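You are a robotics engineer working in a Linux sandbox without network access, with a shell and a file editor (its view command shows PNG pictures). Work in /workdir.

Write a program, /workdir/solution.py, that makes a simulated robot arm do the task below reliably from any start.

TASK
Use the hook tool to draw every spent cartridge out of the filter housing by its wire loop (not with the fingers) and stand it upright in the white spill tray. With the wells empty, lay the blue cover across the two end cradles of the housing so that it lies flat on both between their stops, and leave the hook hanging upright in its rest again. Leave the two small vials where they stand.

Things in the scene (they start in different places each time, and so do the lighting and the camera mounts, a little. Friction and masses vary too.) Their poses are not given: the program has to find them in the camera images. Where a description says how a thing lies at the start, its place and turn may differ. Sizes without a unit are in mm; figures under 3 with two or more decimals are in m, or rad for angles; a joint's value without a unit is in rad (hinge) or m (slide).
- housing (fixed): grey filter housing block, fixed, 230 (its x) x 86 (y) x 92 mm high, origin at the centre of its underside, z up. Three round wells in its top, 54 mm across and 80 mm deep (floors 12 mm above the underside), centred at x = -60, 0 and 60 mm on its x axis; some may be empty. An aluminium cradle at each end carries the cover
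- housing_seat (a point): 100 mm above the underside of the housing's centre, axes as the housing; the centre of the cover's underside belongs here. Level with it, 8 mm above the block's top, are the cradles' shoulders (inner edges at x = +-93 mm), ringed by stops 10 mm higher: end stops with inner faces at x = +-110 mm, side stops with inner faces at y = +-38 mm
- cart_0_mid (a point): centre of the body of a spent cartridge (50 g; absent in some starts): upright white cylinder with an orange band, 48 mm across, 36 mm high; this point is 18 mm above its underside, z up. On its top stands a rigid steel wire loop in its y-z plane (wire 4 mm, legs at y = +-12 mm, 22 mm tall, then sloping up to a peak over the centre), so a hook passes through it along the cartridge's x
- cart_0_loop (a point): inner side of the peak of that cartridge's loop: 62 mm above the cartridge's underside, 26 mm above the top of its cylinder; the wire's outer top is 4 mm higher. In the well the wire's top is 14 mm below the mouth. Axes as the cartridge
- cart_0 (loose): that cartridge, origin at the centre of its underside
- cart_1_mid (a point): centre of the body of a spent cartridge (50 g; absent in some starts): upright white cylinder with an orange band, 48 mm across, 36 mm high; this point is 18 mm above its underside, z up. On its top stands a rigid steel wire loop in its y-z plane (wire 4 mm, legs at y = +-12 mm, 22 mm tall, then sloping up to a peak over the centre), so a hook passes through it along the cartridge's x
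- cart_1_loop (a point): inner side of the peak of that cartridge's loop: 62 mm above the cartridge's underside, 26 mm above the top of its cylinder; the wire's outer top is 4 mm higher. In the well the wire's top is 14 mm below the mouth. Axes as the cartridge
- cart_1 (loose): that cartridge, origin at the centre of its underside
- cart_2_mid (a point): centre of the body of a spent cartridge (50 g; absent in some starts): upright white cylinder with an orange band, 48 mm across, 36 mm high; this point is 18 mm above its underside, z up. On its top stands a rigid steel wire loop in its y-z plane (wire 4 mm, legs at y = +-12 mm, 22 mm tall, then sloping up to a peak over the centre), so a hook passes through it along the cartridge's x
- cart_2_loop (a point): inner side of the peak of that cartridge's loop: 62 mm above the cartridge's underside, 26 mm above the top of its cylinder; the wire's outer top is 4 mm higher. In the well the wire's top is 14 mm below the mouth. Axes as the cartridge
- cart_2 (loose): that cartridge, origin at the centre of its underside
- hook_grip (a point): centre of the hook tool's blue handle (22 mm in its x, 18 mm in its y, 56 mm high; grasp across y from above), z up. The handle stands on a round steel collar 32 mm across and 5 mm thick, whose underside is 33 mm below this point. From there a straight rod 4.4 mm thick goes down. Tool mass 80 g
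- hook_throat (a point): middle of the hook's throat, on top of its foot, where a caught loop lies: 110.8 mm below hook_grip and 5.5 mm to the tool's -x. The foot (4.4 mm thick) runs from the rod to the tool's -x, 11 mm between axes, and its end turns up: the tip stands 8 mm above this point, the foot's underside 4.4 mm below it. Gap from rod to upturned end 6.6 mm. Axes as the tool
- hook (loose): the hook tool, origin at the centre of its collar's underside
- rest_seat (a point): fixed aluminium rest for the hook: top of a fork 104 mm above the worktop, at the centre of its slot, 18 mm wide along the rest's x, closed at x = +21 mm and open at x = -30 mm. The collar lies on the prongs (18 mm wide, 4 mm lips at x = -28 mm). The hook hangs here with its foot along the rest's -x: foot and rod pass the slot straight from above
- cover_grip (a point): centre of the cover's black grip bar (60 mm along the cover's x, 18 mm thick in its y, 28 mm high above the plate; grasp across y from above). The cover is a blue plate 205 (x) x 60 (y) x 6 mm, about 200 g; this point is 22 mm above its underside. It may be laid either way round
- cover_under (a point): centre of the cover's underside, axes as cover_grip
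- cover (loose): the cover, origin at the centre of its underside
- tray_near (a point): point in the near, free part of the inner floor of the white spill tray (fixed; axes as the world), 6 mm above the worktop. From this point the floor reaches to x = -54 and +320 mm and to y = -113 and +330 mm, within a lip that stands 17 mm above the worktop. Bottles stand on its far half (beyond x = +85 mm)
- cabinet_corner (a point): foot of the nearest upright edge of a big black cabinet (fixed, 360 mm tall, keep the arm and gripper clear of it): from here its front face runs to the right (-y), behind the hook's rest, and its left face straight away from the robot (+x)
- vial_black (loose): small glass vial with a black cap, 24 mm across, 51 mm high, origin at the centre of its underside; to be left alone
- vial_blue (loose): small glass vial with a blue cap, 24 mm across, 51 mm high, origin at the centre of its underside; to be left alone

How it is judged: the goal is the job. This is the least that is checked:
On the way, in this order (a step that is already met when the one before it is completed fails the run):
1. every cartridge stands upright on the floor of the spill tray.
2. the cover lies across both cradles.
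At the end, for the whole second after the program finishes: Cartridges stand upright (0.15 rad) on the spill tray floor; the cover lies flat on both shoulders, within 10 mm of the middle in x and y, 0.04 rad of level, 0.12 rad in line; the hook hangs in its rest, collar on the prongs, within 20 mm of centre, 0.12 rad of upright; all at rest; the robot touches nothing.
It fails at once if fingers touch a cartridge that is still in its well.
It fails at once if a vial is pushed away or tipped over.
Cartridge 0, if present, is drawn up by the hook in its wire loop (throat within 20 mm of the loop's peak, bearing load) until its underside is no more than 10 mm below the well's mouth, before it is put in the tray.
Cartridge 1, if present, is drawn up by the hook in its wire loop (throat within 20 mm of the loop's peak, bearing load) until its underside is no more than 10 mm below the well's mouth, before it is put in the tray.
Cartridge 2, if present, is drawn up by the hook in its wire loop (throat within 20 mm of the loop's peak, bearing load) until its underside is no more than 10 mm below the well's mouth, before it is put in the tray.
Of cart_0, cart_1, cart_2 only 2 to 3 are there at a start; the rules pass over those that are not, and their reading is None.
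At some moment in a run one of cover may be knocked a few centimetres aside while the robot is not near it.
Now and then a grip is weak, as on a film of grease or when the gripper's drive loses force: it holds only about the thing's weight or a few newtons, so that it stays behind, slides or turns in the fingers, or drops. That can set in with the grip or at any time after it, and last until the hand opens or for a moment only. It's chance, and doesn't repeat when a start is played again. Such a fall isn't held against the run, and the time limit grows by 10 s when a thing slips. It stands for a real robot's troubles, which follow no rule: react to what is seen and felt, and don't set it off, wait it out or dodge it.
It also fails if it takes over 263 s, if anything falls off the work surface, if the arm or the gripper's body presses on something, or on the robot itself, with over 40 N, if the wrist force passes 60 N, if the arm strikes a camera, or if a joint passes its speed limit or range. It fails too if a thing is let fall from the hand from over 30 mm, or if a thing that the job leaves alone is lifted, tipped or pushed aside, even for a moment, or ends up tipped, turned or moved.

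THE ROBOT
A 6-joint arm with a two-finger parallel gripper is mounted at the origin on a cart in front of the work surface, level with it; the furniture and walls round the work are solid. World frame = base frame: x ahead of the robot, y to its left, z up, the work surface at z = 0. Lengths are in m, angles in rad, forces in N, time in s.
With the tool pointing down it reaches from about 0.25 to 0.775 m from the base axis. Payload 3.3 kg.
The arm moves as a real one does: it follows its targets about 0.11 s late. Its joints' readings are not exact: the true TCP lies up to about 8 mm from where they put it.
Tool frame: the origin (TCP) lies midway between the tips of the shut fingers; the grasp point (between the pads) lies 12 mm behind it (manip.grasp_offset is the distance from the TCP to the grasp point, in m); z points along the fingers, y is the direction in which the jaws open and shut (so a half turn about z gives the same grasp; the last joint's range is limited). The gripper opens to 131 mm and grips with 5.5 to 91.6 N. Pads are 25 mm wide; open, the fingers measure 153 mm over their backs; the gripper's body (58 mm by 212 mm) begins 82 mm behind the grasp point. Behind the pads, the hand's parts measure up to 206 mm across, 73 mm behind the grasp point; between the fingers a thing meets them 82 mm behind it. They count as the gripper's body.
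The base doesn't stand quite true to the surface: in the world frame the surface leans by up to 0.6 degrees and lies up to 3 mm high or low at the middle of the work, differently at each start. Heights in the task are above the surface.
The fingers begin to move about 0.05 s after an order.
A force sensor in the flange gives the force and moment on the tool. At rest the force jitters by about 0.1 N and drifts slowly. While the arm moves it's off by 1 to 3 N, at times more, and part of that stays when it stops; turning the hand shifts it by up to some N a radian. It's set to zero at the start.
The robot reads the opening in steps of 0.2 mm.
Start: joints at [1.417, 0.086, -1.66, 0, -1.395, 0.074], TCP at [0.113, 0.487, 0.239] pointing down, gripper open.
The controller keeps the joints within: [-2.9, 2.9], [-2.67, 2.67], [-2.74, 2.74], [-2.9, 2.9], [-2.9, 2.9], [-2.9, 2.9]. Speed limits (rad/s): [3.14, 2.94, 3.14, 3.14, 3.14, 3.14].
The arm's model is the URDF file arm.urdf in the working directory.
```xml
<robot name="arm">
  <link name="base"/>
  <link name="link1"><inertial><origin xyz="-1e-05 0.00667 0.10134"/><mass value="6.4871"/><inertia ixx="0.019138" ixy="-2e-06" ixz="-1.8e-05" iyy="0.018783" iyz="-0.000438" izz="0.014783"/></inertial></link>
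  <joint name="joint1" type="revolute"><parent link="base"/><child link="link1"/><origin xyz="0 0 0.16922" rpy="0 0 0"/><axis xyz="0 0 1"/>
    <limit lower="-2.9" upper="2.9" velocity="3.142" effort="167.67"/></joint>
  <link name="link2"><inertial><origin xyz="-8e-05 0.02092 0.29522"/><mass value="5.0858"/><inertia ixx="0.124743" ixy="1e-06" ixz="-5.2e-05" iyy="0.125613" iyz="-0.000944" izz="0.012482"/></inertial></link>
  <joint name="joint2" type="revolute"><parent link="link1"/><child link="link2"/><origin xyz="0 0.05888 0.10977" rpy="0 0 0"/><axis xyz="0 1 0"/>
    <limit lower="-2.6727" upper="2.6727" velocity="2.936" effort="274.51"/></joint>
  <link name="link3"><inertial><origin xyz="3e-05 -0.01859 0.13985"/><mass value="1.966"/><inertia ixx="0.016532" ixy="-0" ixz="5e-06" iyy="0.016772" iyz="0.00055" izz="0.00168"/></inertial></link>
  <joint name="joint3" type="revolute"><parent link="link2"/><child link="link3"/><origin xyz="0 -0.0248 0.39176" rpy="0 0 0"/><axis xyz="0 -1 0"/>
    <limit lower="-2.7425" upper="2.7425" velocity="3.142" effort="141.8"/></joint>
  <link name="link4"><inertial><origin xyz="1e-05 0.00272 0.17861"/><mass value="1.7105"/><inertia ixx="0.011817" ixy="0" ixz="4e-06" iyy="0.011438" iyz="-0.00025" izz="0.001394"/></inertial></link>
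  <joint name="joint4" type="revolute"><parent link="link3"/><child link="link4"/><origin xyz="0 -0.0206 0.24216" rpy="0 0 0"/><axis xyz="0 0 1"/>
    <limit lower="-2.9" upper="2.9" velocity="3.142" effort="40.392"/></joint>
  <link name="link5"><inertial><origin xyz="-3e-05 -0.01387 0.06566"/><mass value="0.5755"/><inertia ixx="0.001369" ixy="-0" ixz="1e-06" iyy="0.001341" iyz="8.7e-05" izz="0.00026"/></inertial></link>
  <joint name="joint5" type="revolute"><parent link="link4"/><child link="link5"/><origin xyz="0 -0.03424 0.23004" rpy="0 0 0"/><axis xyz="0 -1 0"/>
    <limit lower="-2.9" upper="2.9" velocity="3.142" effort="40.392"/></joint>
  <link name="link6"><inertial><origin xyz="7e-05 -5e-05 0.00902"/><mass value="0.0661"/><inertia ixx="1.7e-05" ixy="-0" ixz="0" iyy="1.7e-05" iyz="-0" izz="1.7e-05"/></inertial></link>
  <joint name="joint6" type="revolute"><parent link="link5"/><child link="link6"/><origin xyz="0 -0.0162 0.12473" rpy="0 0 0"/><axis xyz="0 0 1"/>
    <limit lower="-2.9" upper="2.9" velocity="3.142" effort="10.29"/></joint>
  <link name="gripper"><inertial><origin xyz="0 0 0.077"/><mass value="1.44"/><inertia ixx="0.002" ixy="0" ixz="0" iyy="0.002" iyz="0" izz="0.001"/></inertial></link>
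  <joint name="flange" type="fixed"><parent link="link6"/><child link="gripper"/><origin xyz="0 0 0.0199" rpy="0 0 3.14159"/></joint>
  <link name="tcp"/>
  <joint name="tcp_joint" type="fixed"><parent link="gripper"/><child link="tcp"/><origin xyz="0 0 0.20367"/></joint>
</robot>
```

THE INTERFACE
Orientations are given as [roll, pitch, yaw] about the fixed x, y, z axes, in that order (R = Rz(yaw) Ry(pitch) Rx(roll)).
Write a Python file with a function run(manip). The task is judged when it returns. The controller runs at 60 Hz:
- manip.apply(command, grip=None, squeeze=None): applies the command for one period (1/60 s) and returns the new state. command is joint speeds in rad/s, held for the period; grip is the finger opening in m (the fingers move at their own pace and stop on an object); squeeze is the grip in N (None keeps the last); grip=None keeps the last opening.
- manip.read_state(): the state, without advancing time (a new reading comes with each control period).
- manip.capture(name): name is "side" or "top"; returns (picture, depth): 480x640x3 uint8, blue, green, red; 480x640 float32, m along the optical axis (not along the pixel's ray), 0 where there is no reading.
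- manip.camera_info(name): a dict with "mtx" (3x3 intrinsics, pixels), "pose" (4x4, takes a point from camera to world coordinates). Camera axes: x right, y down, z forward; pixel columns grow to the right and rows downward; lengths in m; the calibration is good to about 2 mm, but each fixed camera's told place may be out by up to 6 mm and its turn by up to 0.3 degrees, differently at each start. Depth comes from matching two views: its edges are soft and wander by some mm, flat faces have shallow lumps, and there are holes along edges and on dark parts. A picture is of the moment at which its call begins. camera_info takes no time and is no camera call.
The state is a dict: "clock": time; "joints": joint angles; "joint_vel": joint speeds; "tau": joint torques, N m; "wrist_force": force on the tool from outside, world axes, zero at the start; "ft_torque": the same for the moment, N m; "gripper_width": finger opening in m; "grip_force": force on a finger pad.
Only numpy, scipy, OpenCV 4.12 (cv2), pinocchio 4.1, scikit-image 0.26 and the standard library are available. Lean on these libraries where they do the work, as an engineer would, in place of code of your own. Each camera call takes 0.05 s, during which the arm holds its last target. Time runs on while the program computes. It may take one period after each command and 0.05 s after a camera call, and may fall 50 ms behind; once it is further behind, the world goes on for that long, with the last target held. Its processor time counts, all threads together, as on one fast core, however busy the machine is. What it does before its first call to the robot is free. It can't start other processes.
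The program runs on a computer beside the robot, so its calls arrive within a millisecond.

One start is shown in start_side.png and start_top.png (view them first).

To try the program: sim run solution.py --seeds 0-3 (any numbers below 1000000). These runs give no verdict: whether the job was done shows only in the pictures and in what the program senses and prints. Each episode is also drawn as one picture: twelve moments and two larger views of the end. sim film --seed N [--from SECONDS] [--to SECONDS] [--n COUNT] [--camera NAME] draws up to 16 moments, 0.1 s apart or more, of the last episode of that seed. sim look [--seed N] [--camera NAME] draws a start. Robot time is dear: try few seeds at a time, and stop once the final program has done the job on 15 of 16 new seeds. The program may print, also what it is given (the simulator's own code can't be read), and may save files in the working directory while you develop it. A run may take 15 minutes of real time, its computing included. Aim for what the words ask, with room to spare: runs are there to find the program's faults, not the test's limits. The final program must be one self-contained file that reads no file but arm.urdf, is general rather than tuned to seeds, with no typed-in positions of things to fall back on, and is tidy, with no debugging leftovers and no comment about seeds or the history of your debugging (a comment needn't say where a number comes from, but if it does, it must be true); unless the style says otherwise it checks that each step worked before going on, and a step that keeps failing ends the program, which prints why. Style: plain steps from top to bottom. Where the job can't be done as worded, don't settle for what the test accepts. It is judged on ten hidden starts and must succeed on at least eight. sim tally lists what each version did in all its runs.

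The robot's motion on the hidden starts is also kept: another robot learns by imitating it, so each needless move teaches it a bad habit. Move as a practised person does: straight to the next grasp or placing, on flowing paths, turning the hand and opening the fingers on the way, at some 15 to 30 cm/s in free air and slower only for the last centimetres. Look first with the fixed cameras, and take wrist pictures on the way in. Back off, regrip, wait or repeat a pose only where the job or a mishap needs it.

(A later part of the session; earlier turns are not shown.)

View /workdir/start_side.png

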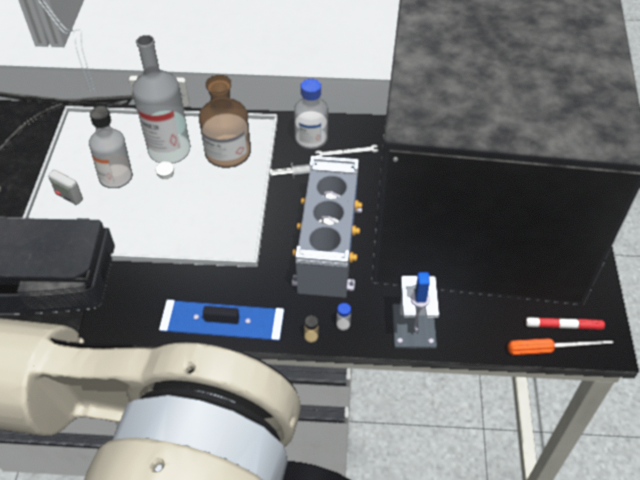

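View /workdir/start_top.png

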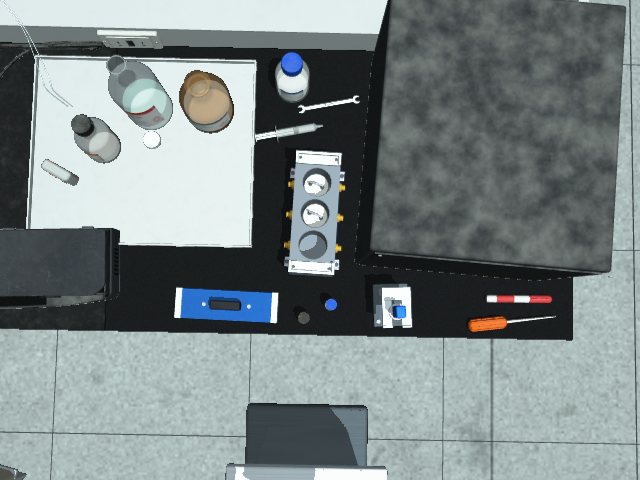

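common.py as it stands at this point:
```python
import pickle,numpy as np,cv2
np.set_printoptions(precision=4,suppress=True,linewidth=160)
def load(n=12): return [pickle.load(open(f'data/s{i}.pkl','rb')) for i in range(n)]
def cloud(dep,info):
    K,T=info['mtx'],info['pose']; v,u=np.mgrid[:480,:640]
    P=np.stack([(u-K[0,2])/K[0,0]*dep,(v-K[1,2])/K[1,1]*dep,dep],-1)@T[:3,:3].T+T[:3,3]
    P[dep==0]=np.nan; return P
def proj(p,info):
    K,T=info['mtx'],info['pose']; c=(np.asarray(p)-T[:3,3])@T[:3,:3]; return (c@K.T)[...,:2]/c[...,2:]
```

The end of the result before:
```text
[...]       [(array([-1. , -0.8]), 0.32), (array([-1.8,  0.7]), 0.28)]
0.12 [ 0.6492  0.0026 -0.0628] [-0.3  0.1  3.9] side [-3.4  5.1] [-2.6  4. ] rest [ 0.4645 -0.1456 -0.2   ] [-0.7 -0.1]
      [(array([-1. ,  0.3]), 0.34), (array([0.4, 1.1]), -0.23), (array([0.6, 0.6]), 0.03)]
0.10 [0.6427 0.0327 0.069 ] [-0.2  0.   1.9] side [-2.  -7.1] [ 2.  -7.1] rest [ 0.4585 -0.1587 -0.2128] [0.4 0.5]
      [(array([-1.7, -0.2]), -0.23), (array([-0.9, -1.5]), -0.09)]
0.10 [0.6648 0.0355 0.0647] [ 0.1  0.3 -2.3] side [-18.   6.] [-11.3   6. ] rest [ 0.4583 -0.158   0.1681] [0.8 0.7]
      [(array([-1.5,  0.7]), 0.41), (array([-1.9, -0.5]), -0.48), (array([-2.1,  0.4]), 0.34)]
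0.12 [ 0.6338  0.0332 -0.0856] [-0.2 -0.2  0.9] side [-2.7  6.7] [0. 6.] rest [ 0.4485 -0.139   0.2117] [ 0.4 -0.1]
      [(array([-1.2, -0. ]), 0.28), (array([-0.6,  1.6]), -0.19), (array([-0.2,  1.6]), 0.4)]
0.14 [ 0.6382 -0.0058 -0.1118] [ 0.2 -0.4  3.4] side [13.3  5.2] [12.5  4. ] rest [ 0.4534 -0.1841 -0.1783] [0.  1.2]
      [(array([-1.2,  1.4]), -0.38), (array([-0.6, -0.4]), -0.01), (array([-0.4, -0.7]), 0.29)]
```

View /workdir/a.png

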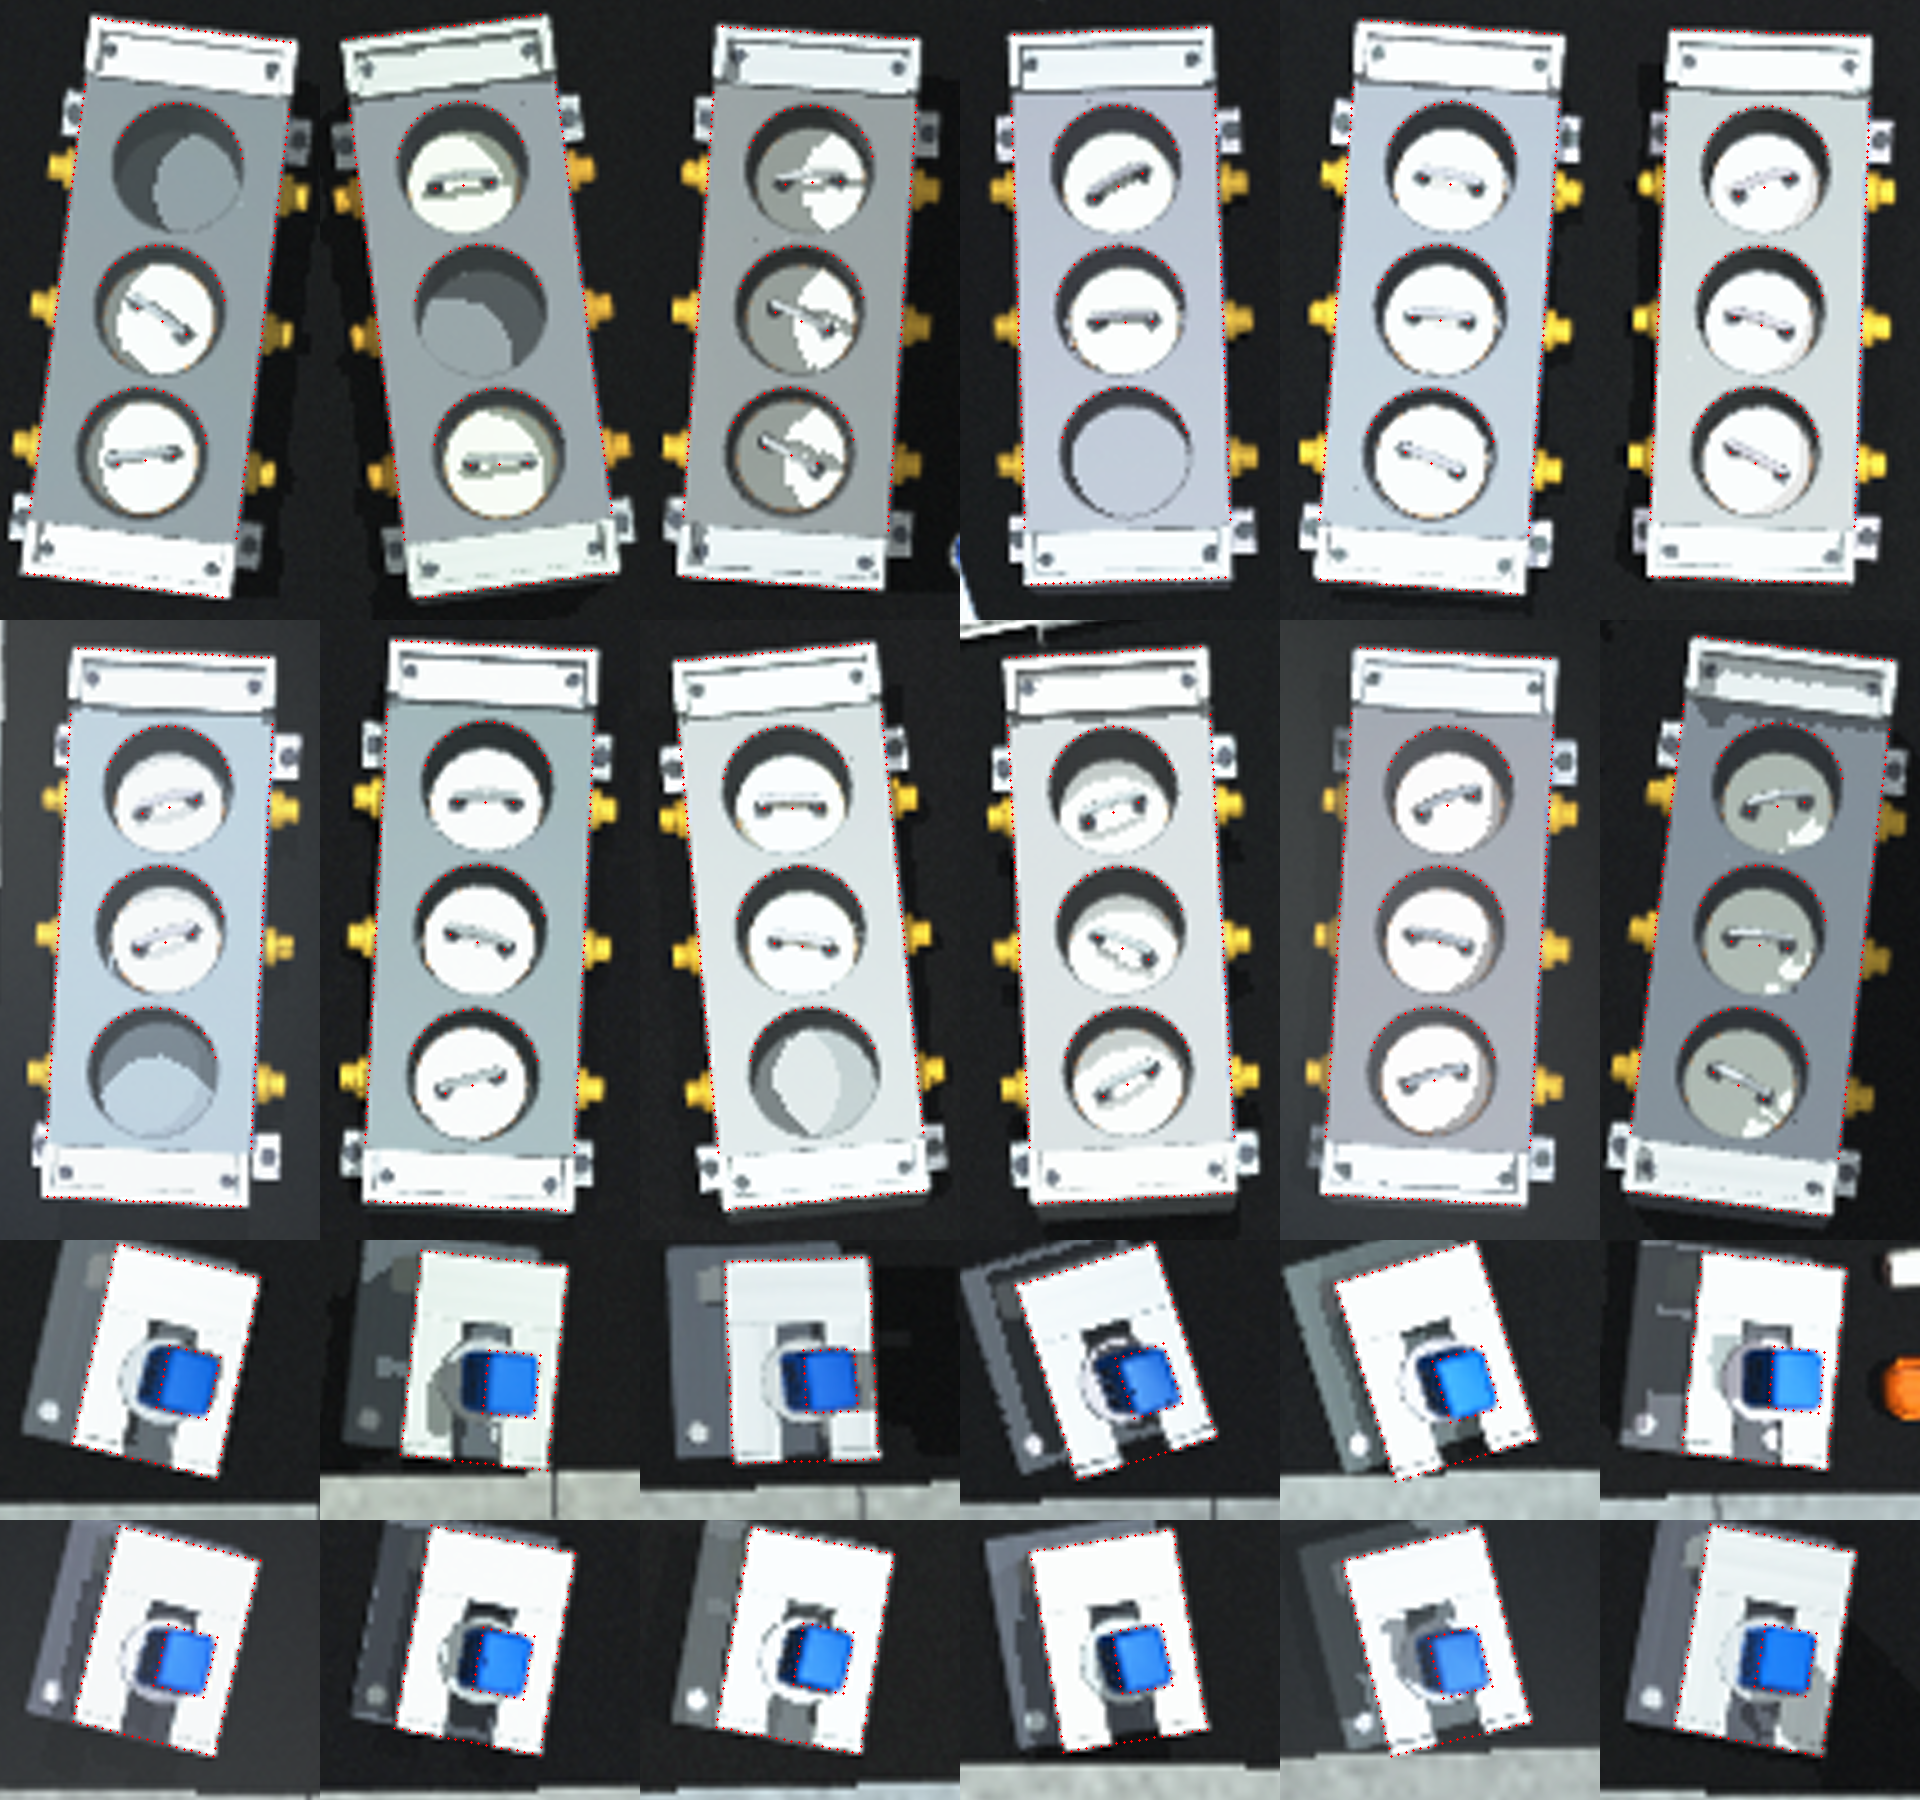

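```bash
cd /workdir; cat > rest1.py <<'E'

from collections import deque
import pinocchio as pin
from scipy.spatial.transform import Rotation

def find_tray(top, z):
    floor = max(blobs((top.grey > 140) & (np.abs(z - 0.006) < 0.02), 3000), key=np.sum)
    xy = top.on_plane(floor, 0.017)
    right = np.percentile(xy[:, 1], 0.3)
    near = np.percentile(xy[xy[:, 1] < right + 0.2, 0], 0.3)
    return np.array([near, right])

def find_cabinet(top, z):
    roof = max(blobs(np.abs(z - 0.36) < 0.02, 3000), key=np.sum)
    return cv2.convexHull(top.on_plane(roof & ~ndimage.binary_erosion(roof), 0.36).astype(np.float32) * 1000)

def find_cover(top, height):
    for blob in blobs(top.blue(), 1200):
        pose, length, width = rectangle(top.on_plane(blob, height))
        if 0.16 < length < 0.22 and 0.05 < width < 0.075:
            return pose
    raise Failure("no cover")

def find_hand(top, hand):
    b, g, r = cv2.split(top.bgr)
    beige = (r - b) / (r + b + 40)
    rim = [(x, y, 0) for x in (-0.0275, 0.0275) for y in np.arange(-0.09, -0.06, 0.002)] + [(x, -0.1045, 0) for x in np.arange(-0.016, 0.017, 0.001)]
    inner = [(x, y, 0) for x in (-0.023, 0.023) for y in np.arange(-0.09, -0.06, 0.002)] + [(x, -0.1, 0) for x in np.arange(-0.016, 0.017, 0.001)]
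    rim, inner = [(np.array(p) + (0, 0, 0.1922)) @ hand[:3, :3].T + hand[:3, 3] for p in (rim, inner)]
    return search(lambda d: (top.sample(beige, rim + d[:, None]) - top.sample(beige, inner + d[:, None])).mean(1), np.zeros(3), (0.022, 0.022, 0), 2, 31)

RATE = 60
FAST, SLOW, FEEL = 0.26, 0.06, 0.02
def turn(pose):
    return Rotation.from_euler("ZXY", pose[3:]).as_matrix()

class Arm:
    def __init__(self, manip):
        self.model = pin.buildModelFromUrdf("arm.urdf")
        self.data = self.model.createData()
        self.tcp = self.model.getFrameId("tcp")
        self.manip = manip
        self.state = manip.read_state()
        self.q = np.array(self.state["joints"], float)
        self.tcp_to_hand = np.diag([1.0, -1, -1, 1]); self.tcp_to_hand[2, 3] = -manip.grasp_offset
        self.error = np.zeros(3)
        self.point = np.zeros(3)
        self.grip = self.squeeze = None
        self.window = np.hanning(23)[1:-1]; self.window /= self.window.sum()
        self.felt = deque(maxlen=30)
        self.halt()

    def hand(self, q=None):
        pin.framesForwardKinematics(self.model, self.data, np.array(self.state["joints"] if q is None else q, float))
        T = self.data.oMf[self.tcp].homogeneous @ self.tcp_to_hand
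        T[:3, 3] += self.error
        return T

    def where(self, q=None):
        T = self.hand(q)
        return np.r_[T[:3, 3] + T[:3, :3] @ self.point, Rotation.from_matrix(T[:3, :3]).as_euler("ZXY")]

    def halt(self, q=None):
        self.aim = self.where(q)
        self.trail = deque([self.hand_pose(self.aim)] * len(self.window), len(self.window))

    def hand_pose(self, pose):
        return np.r_[pose[:3] - turn(pose) @ self.point - self.error, pose[3:]]

    def redefine(self, point=None, error=None):
        last = self.trail[-1]
        if point is not None: self.point = np.array(point, float)
        if error is not None: self.error = np.array(error, float)
        self.aim = np.r_[last[:3] + turn(last) @ self.point + self.error, last[3:]]

    def tick(self):
        self.trail.append(self.hand_pose(self.aim))
        pose = self.window @ np.array(self.trail)
        goal = np.eye(4); goal[:3, :3], goal[:3, 3] = turn(pose), pose[:3]
        goal = goal @ np.linalg.inv(self.tcp_to_hand)
        q = self.q.copy()
        for _ in range(3):
            J = pin.computeFrameJacobian(self.model, self.data, q, self.tcp, pin.LOCAL_WORLD_ALIGNED)
            pin.framesForwardKinematics(self.model, self.data, q)
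            now = self.data.oMf[self.tcp]
            miss = np.r_[goal[:3, 3] - now.translation, pin.log3(goal[:3, :3] @ now.rotation.T)]
            q += J.T @ np.linalg.solve(J @ J.T + 1e-5 * np.eye(6), miss)
        speed = (q - self.q) * RATE
        speed /= max(1, np.abs(speed).max() / 2.4)
        self.q += speed / RATE
        self.state = self.manip.apply(speed, self.grip, self.squeeze)
        self.felt.append(np.r_[self.state["wrist_force"], self.state["ft_torque"]])

    def go(self, pose, speed=FAST, until=None):
        start, step = self.aim, pose - self.aim
        seconds = max(np.linalg.norm(step[:3]) / speed, np.linalg.norm(step[3:]) / 1.3)
        count = max(1, round(seconds * RATE))
        for i in range(1, count + 1 + (len(self.window) if until else 0)):
            self.aim = start + step * min(1, i / count)
            self.tick()
            if until and until():
                self.halt()
                return True
        return False

    def settle(self, seconds=0.45):
        for _ in range(round(seconds * RATE)):
            self.tick()

    def wrench(self, n):
        return np.mean(list(self.felt)[-n:], axis=0)

    def close(self, squeeze):
        self.grip, self.squeeze = 0.0, squeeze
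        for i in range(90):
            self.tick()
            if self.state["grip_force"] > 0.7 * squeeze: break
        print("closed", i, self.state["gripper_width"], self.state["grip_force"])

def at(frame, x=0, y=0, z=0, roll=0):
    return np.r_[placed(frame, [(x, y, z)])[0], frame[2], roll, 0]

SOLE = np.array([-0.0055, 0, -0.1152])
def lean_for(cart, cabinet):
    corners = np.array([(x, -0.106, 0.073) for x in (-0.029, 0, 0.029)]) - SOLE
    for roll in np.arange(0, -0.4, -0.01):
        pose = at(cart, 0.014, 0.021 * np.tan(roll), CART_TOP_IN_WELL, roll)
        gaps = [-cv2.pointPolygonTest(cabinet, (x * 1000, y * 1000), True) for x, y, _ in corners @ turn(pose).T + pose[:3]]
        if min(gaps) > 14: break
    return roll

def touch_down(arm, pose):
    base = arm.wrench(12)
    return arm.go(pose, FEEL, lambda: (arm.wrench(2) - base)[2] > 3.0)

def run(manip):
    arm = Arm(manip)
    look = lambda name: View(*manip.capture(name), manip.camera_info(name))
    top = look("top"); z = top.heights(); look("side")
    housing = find_housing(top, z); carts = find_cartridges(top, z, housing)
    rest, hook = find_hook(top, z); tray = find_tray(top, z); cabinet = find_cabinet(top, z)
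    print(housing, carts, rest, tray)
    arm.grip = 0.05
    above = at(hook, z=0.235)
    start = arm.aim
    via = np.r_[hook[0] - 0.05, top.eye[1] + 0.1, 0.25, 0.2, 0, 0]
    arm.go(via)
    arm.go(via + 0.35 * (above - via))
    shift, sc = find_hand(look("top"), arm.hand()); print("hand", shift * 1e3, sc)
    arm.redefine(error=shift)
    arm.go(above)
    arm.go(at(hook, z=0.16), 0.15)
    arm.go(at(hook, z=0.137), SLOW)
    arm.settle()
    print("hand", *find_hand(look("top"), arm.hand())); look("side")
    arm.close(70)
    look("side")
    arm.redefine(point=SOLE)
    arm.go(at(hook, SOLE[0], z=0.14), 0.2)
    look("side")
    for i, cart in enumerate(carts):
        roll = lean_for(cart, cabinet); side = 0.021 * np.tan(roll)
        if i == 0:
            arm.go(np.r_[hook[0] - 0.005, max(cart[1], 0.035), 0.14, cart[2], roll, 0])
            look("side")
        arm.go(at(cart, 0.014, 0, 0.135, roll))
        arm.go(at(cart, 0.014, 0, 0.10, roll), 0.12)
        DEV(arm, look, cart, roll)
        arm.go(at(cart, 0.014, side, 0.058, roll), SLOW)
        hit = touch_down(arm, at(cart, 0.014, side, 0.03, roll))
        print("t %.1f roll %.2f touch" % (arm.state["clock"], roll), hit, arm.aim[2] - CART_TOP_IN_WELL)
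        arm.redefine(error=arm.error - (0, 0, arm.aim[2] - CART_TOP_IN_WELL))
        arm.go(at(cart, 0.012, side / 2, 0.053, roll), 0.03)
        arm.go(at(cart, -0.002, 0, 0.053, roll), 0.03)
        arm.settle(0.15)
        arm.go(at(cart, -0.001, 0, 0.075, roll), SLOW)
        arm.go(at(cart, 0, 0, 0.15, roll), 0.12)
        arm.go(at(cart, 0, 0, 0.195, roll), 0.2)
        look("side")
        spot = np.r_[tray + (0.065, 0.06 + 0.065 * (len(carts) - 1 - i)), 0]
        arm.go(at(spot, z=0.19))
        arm.go(at(spot, z=0.08))
        look("top")
        arm.go(at(spot, z=0.05), SLOW)
        hit = touch_down(arm, at(spot, z=0.03))
        dz = arm.aim[2] - 0.042
        print("tray touch", hit, dz)
        arm.go(at(spot, 0.001, z=0.047 + dz), 0.03)
        arm.go(at(spot, 0.022, z=0.047 + dz), SLOW)
        arm.go(at(spot, 0.024, z=0.14), 0.2)
    arm.go(np.r_[rest[0] - 0.005, 0.04, 0.145, rest[2], 0, 0])
    arm.go(at(rest, SOLE[0], z=0.14))
    arm.go(at(rest, SOLE[0], z=0.10), 0.1)
    arm.go(at(rest, SOLE[0], z=0.04), 0.15)
    arm.go(at(rest, SOLE[0], z=0.03), SLOW)
    hit = touch_down(arm, at(rest, SOLE[0], z=0.01)); print("rest touch", hit, arm.aim[2] - 0.0218)
    arm.grip = 0.05
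    arm.settle(0.3)
    cover = find_cover(look("top"), 0.006); print("cover", cover)
    arm.redefine(point=(0, 0, 0))
    arm.go(at(rest, z=0.21))
    cover[2] = (cover[2] + np.pi) % np.pi - np.pi / 2
    arm.grip = 0.09
    arm.go(np.r_[rest[0], 0.04, 0.2, cover[2], 0, 0])
    arm.go(at(cover, z=0.16))
    arm.go(at(cover, z=0.05))
    arm.go(at(cover, z=0.024), SLOW)
    arm.settle()
    arm.close(60)
    arm.go(at(cover, z=0.17))
    seat = housing + (0, 0, np.pi / 2)
    arm.go(np.r_[seat[0], seat[1] + 0.06, 0.17, seat[2], 0, 0])
    arm.go(at(seat, z=0.165))
    arm.go(at(seat, z=0.136), SLOW)
    hit = touch_down(arm, at(seat, z=0.11)); print("cover touch", hit, arm.aim[2] - 0.124)
    arm.grip = 0.09
    arm.settle(0.3)
    arm.go(at(seat, z=0.2))
    arm.settle()
    look("side"); look("top")
E
cat > harness.py <<'E'

import pickle as _pk
_run = run
class _Rec:
    def __init__(s, m): s.m = m; s.log = []; s.pics = []; s.grasp_offset = m.grasp_offset; s.st=None
    def read_state(s): s.st=s.m.read_state(); return s.st
    def camera_info(s, n): return s.m.camera_info(n)
    def capture(s, n):
        r = s.m.capture(n); s.pics.append((n, s.st, r[0], r[1])); return r
    def apply(s, c, g=None, q=None):
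        if "FAULT" in globals(): g, q = FAULT(s, g, q)
        s.st = t = s.m.apply(c, g, q)
        s.log.append(np.r_[t["clock"], t["joints"], t["wrist_force"], t["ft_torque"], t["gripper_width"], t["grip_force"]]); return t
def run(m):
    np.set_printoptions(precision=4, suppress=True, linewidth=200)
    r = _Rec(m)
    try: _run(r)
    finally:
        tag = "%.6f" % m.camera_info("top")["pose"][0][3]; print("TAG", tag)
        _pk.dump((np.array(r.log), r.pics, {n: m.camera_info(n) for n in ("top", "side")}), open("data/r_%s.pkl" % tag, "wb"))
E
cat > dev0.py <<'E'
def DEV(arm, look, cart, roll):
    arm.settle(0.6); look("side"); print("  hand", *find_hand(look("top"), arm.hand()))
E
cat > go.sh <<'E'
#!/bin/bash
# go.sh seeds files...
s=$1; shift; cat "$@" harness.py > dev.py; sim run dev.py --seeds $s > o.txt 2>&1
python3 - <<'P'
import re,os
t=open('o.txt').read()
for b in re.split(r'(?m)^(?=seed \d+:)',t):
    m=re.match(r'seed (\d+):.*?TAG (\S+)',b,re.S)
    if m and os.path.exists(f'data/r_{m[2]}.pkl'): os.rename(f'data/r_{m[2]}.pkl',f'data/r{m[1]}.pkl')
P
grep -v -e TAG -e printed: o.txt
E
chmod +x go.sh; time ./go.sh 0-2 perc.py rest1.py dev0.py
```

```text
seed 0: stopped at 20.65 s: the force at the wrist passed 60 N (20.65 s, 0.07 s of it while the program computed)
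  peaks (forces smoothed over 0.04 s; joint_speed as a share of its limit): {'wrist_N': 63.73, 'joint_speed': 0.37}
    [ 0.6044  0.034  -0.1197] [array([0.544 , 0.0406, 0.1382]), array([ 0.6036,  0.0337, -0.4901])] [ 0.4618 -0.1817 -0.2284] [0.5883 0.0179]
    hand [ 3.8133 -3.168   0.    ] 0.05874162
    hand [ 0.0208 -0.0097  0.    ] 0.21008767
    closed 13 0.017807999999999997 65.67129492759705
      hand [-0.0001 -0.0017  0.    ] 0.06324588
    t 9.3 roll 0.00 touch True 0.0013165624331800685
    tray touch True 0.0005694604215754281
      hand [-0.0005 -0.0022  0.    ] 0.059752993
    t 17.6 roll -0.05 touch True -6.35294369206868e-05
seed 1: ran (37.26 s, 0.07 s of it while the program computed)
  peaks (forces smoothed over 0.04 s; joint_speed as a share of its limit): {'wrist_N': 47.74, 'joint_speed': 0.49}
    [0.6328 0.0329 0.109 ] [array([0.5711, 0.0269, 0.0377]), array([0.6908, 0.0399, 0.1194])] [ 0.4462 -0.2108 -0.1309] [0.5788 0.0261]
    hand [-3.168   2.3467  0.    ] 0.07684537
    hand [-0.0028 -0.0002  0.    ] 0.08189328
    closed 13 0.017807999999999997 68.58453512191772
      hand [-0.0009 -0.0017  0.    ] 0.07762107
    t 9.8 roll -0.08 touch True -0.0013833606710890178
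    tray touch True -0.00027127750846072524
      hand [-0.0016 -0.0027  0.    ] 0.074521855
    t 18.0 roll 0.00 touch True -0.0007478646419992047
    tray touch True -0.002236970176009885
    rest touch True 0.0037037896224853817
    cover [0.4681 0.2364 1.362 ]
    closed 13 0.05964 59.98619735240936
    cover touch True 0.00033601712475077317
seed 2: ran (46.96 s, 0.07 s of it while the program computed)
  peaks (forces smoothed over 0.04 s; joint_speed as a share of its limit): {'wrist_N': 20.25, 'joint_speed': 0.49}
    [ 0.5792  0.0234 -0.0973] [array([ 0.5199,  0.03  , -0.333 ]), array([ 0.5779,  0.0239, -0.3519]), array([0.6383, 0.0172, 0.0188])] [ 0.4571 -0.2263 -0.0018] [0.5881 0.1228]
    hand [ 3.696  -2.3467  0.    ] 0.082360014
    hand [ 0.0017 -0.0023  0.    ] 0.12418772
    closed 13 0.017807999999999997 70.94237261735884
      hand [ 0.0004 -0.001   0.    ] 0.08696648
    t 9.5 roll 0.00 touch True 0.0020214514227932523
    tray touch True 0.002326493556963634
      hand [ 0.0002 -0.0026  0.    ] 0.06774595
    t 19.0 roll -0.10 touch True -3.158821599992534e-05
    tray touch True 0.0019331312129613823
      hand [ 0.0011 -0.0028  0.    ] 0.07789353
    t 27.9 roll -0.06 touch True 0.00010463868313193014
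    tray touch True 0.0012857816883645803
    rest touch True -0.001699591918603749
    cover [0.5018 0.2499 1.3959]
    closed 13 0.05964 60.00299870967865
    cover touch True -0.000391806343780457
seed 0 drawn, picture: /workdir/pics/film_16_0.png
seed 1 drawn, picture: /workdir/pics/film_16_1.png
seed 2 drawn, picture: /workdir/pics/film_16_2.png
3 run

real	1m39.198s
user	0m0.105s
sys	0m0.022s
```

View /workdir/pics/film_16_2.png

```bash
cd /workdir; cat >> common.py <<'E'
import pinocchio as pin
_m=pin.buildModelFromUrdf('arm.urdf');_d=_m.createData()
def fk(q):
    pin.framesForwardKinematics(_m,_d,np.array(q,float)); F=_d.oMf[_m.getFrameId('tcp')].homogeneous; X=np.diag([1.,-1,-1,1]);X[2,3]=-.0115; return F@X
def rec(s): return pickle.load(open(f'data/r{s}.pkl','rb'))
def mont(o,n):
    o=o+[np.zeros_like(o[0])]*(-len(o)%n); return np.vstack([np.hstack(o[i:i+n]) for i in range(0,len(o),n)])
E
cat > pv.py <<'E'
from common import *
import sys
o=[]
for s in sys.argv[2:]:
  log,pics,info=rec(s)
  for n,st,im,dep in pics:
    if n!=sys.argv[1] or st['clock']<.5: continue
    F=fk(st['joints']); cu,cv=proj(F[:3,3]-[0,0,.07],info[n]); k=3
    b=cv2.warpAffine(im,np.array([[k,0,160-cu*k],[0,k,210-cv*k]]),(320,420),flags=cv2.INTER_CUBIC)
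    cv2.putText(b,'%s %.1f'%(s,st['clock']),(5,20),0,.6,(0,0,255),2);o.append(b)
cv2.imwrite('a.png',mont(o,6))
E
python3 pv.py side 2 1 0
```

View /workdir/a.png

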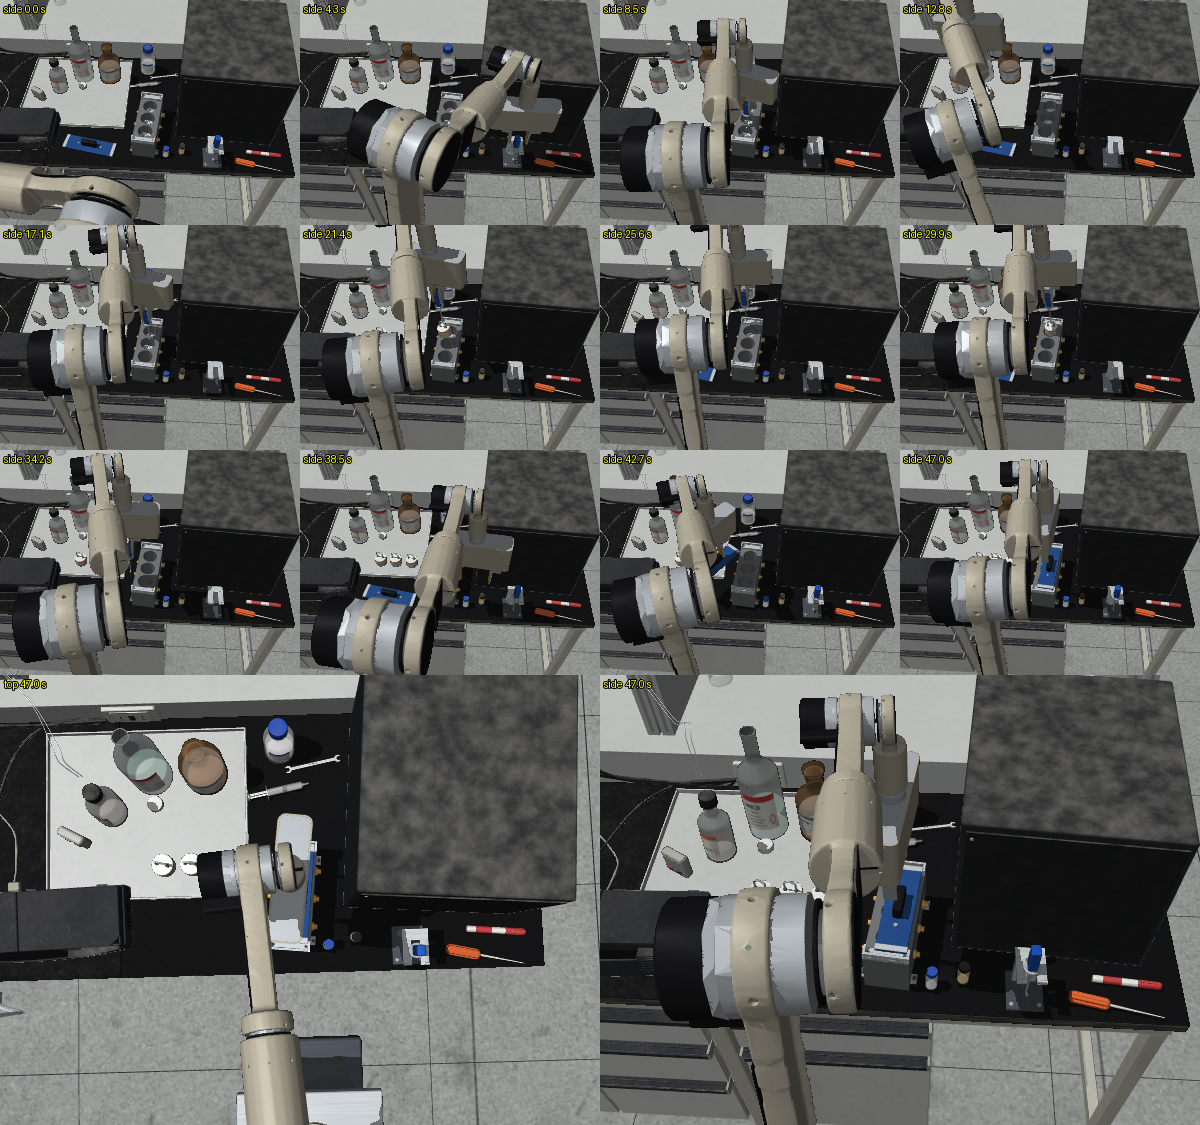

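```text
Traceback (most recent call last):
  File "/workdir/pv.py", line 5, in <module>
    log,pics,info=rec(s)
                  ~~~^^^
  File "/workdir/common.py", line 14, in rec
    def rec(s): return pickle.load(open(f'data/r{s}.pkl','rb'))
                                   ~~~~^^^^^^^^^^^^^^^^^^^^^^^
FileNotFoundError: [Errno 2] No such file or directory: 'data/r0.pkl'
```

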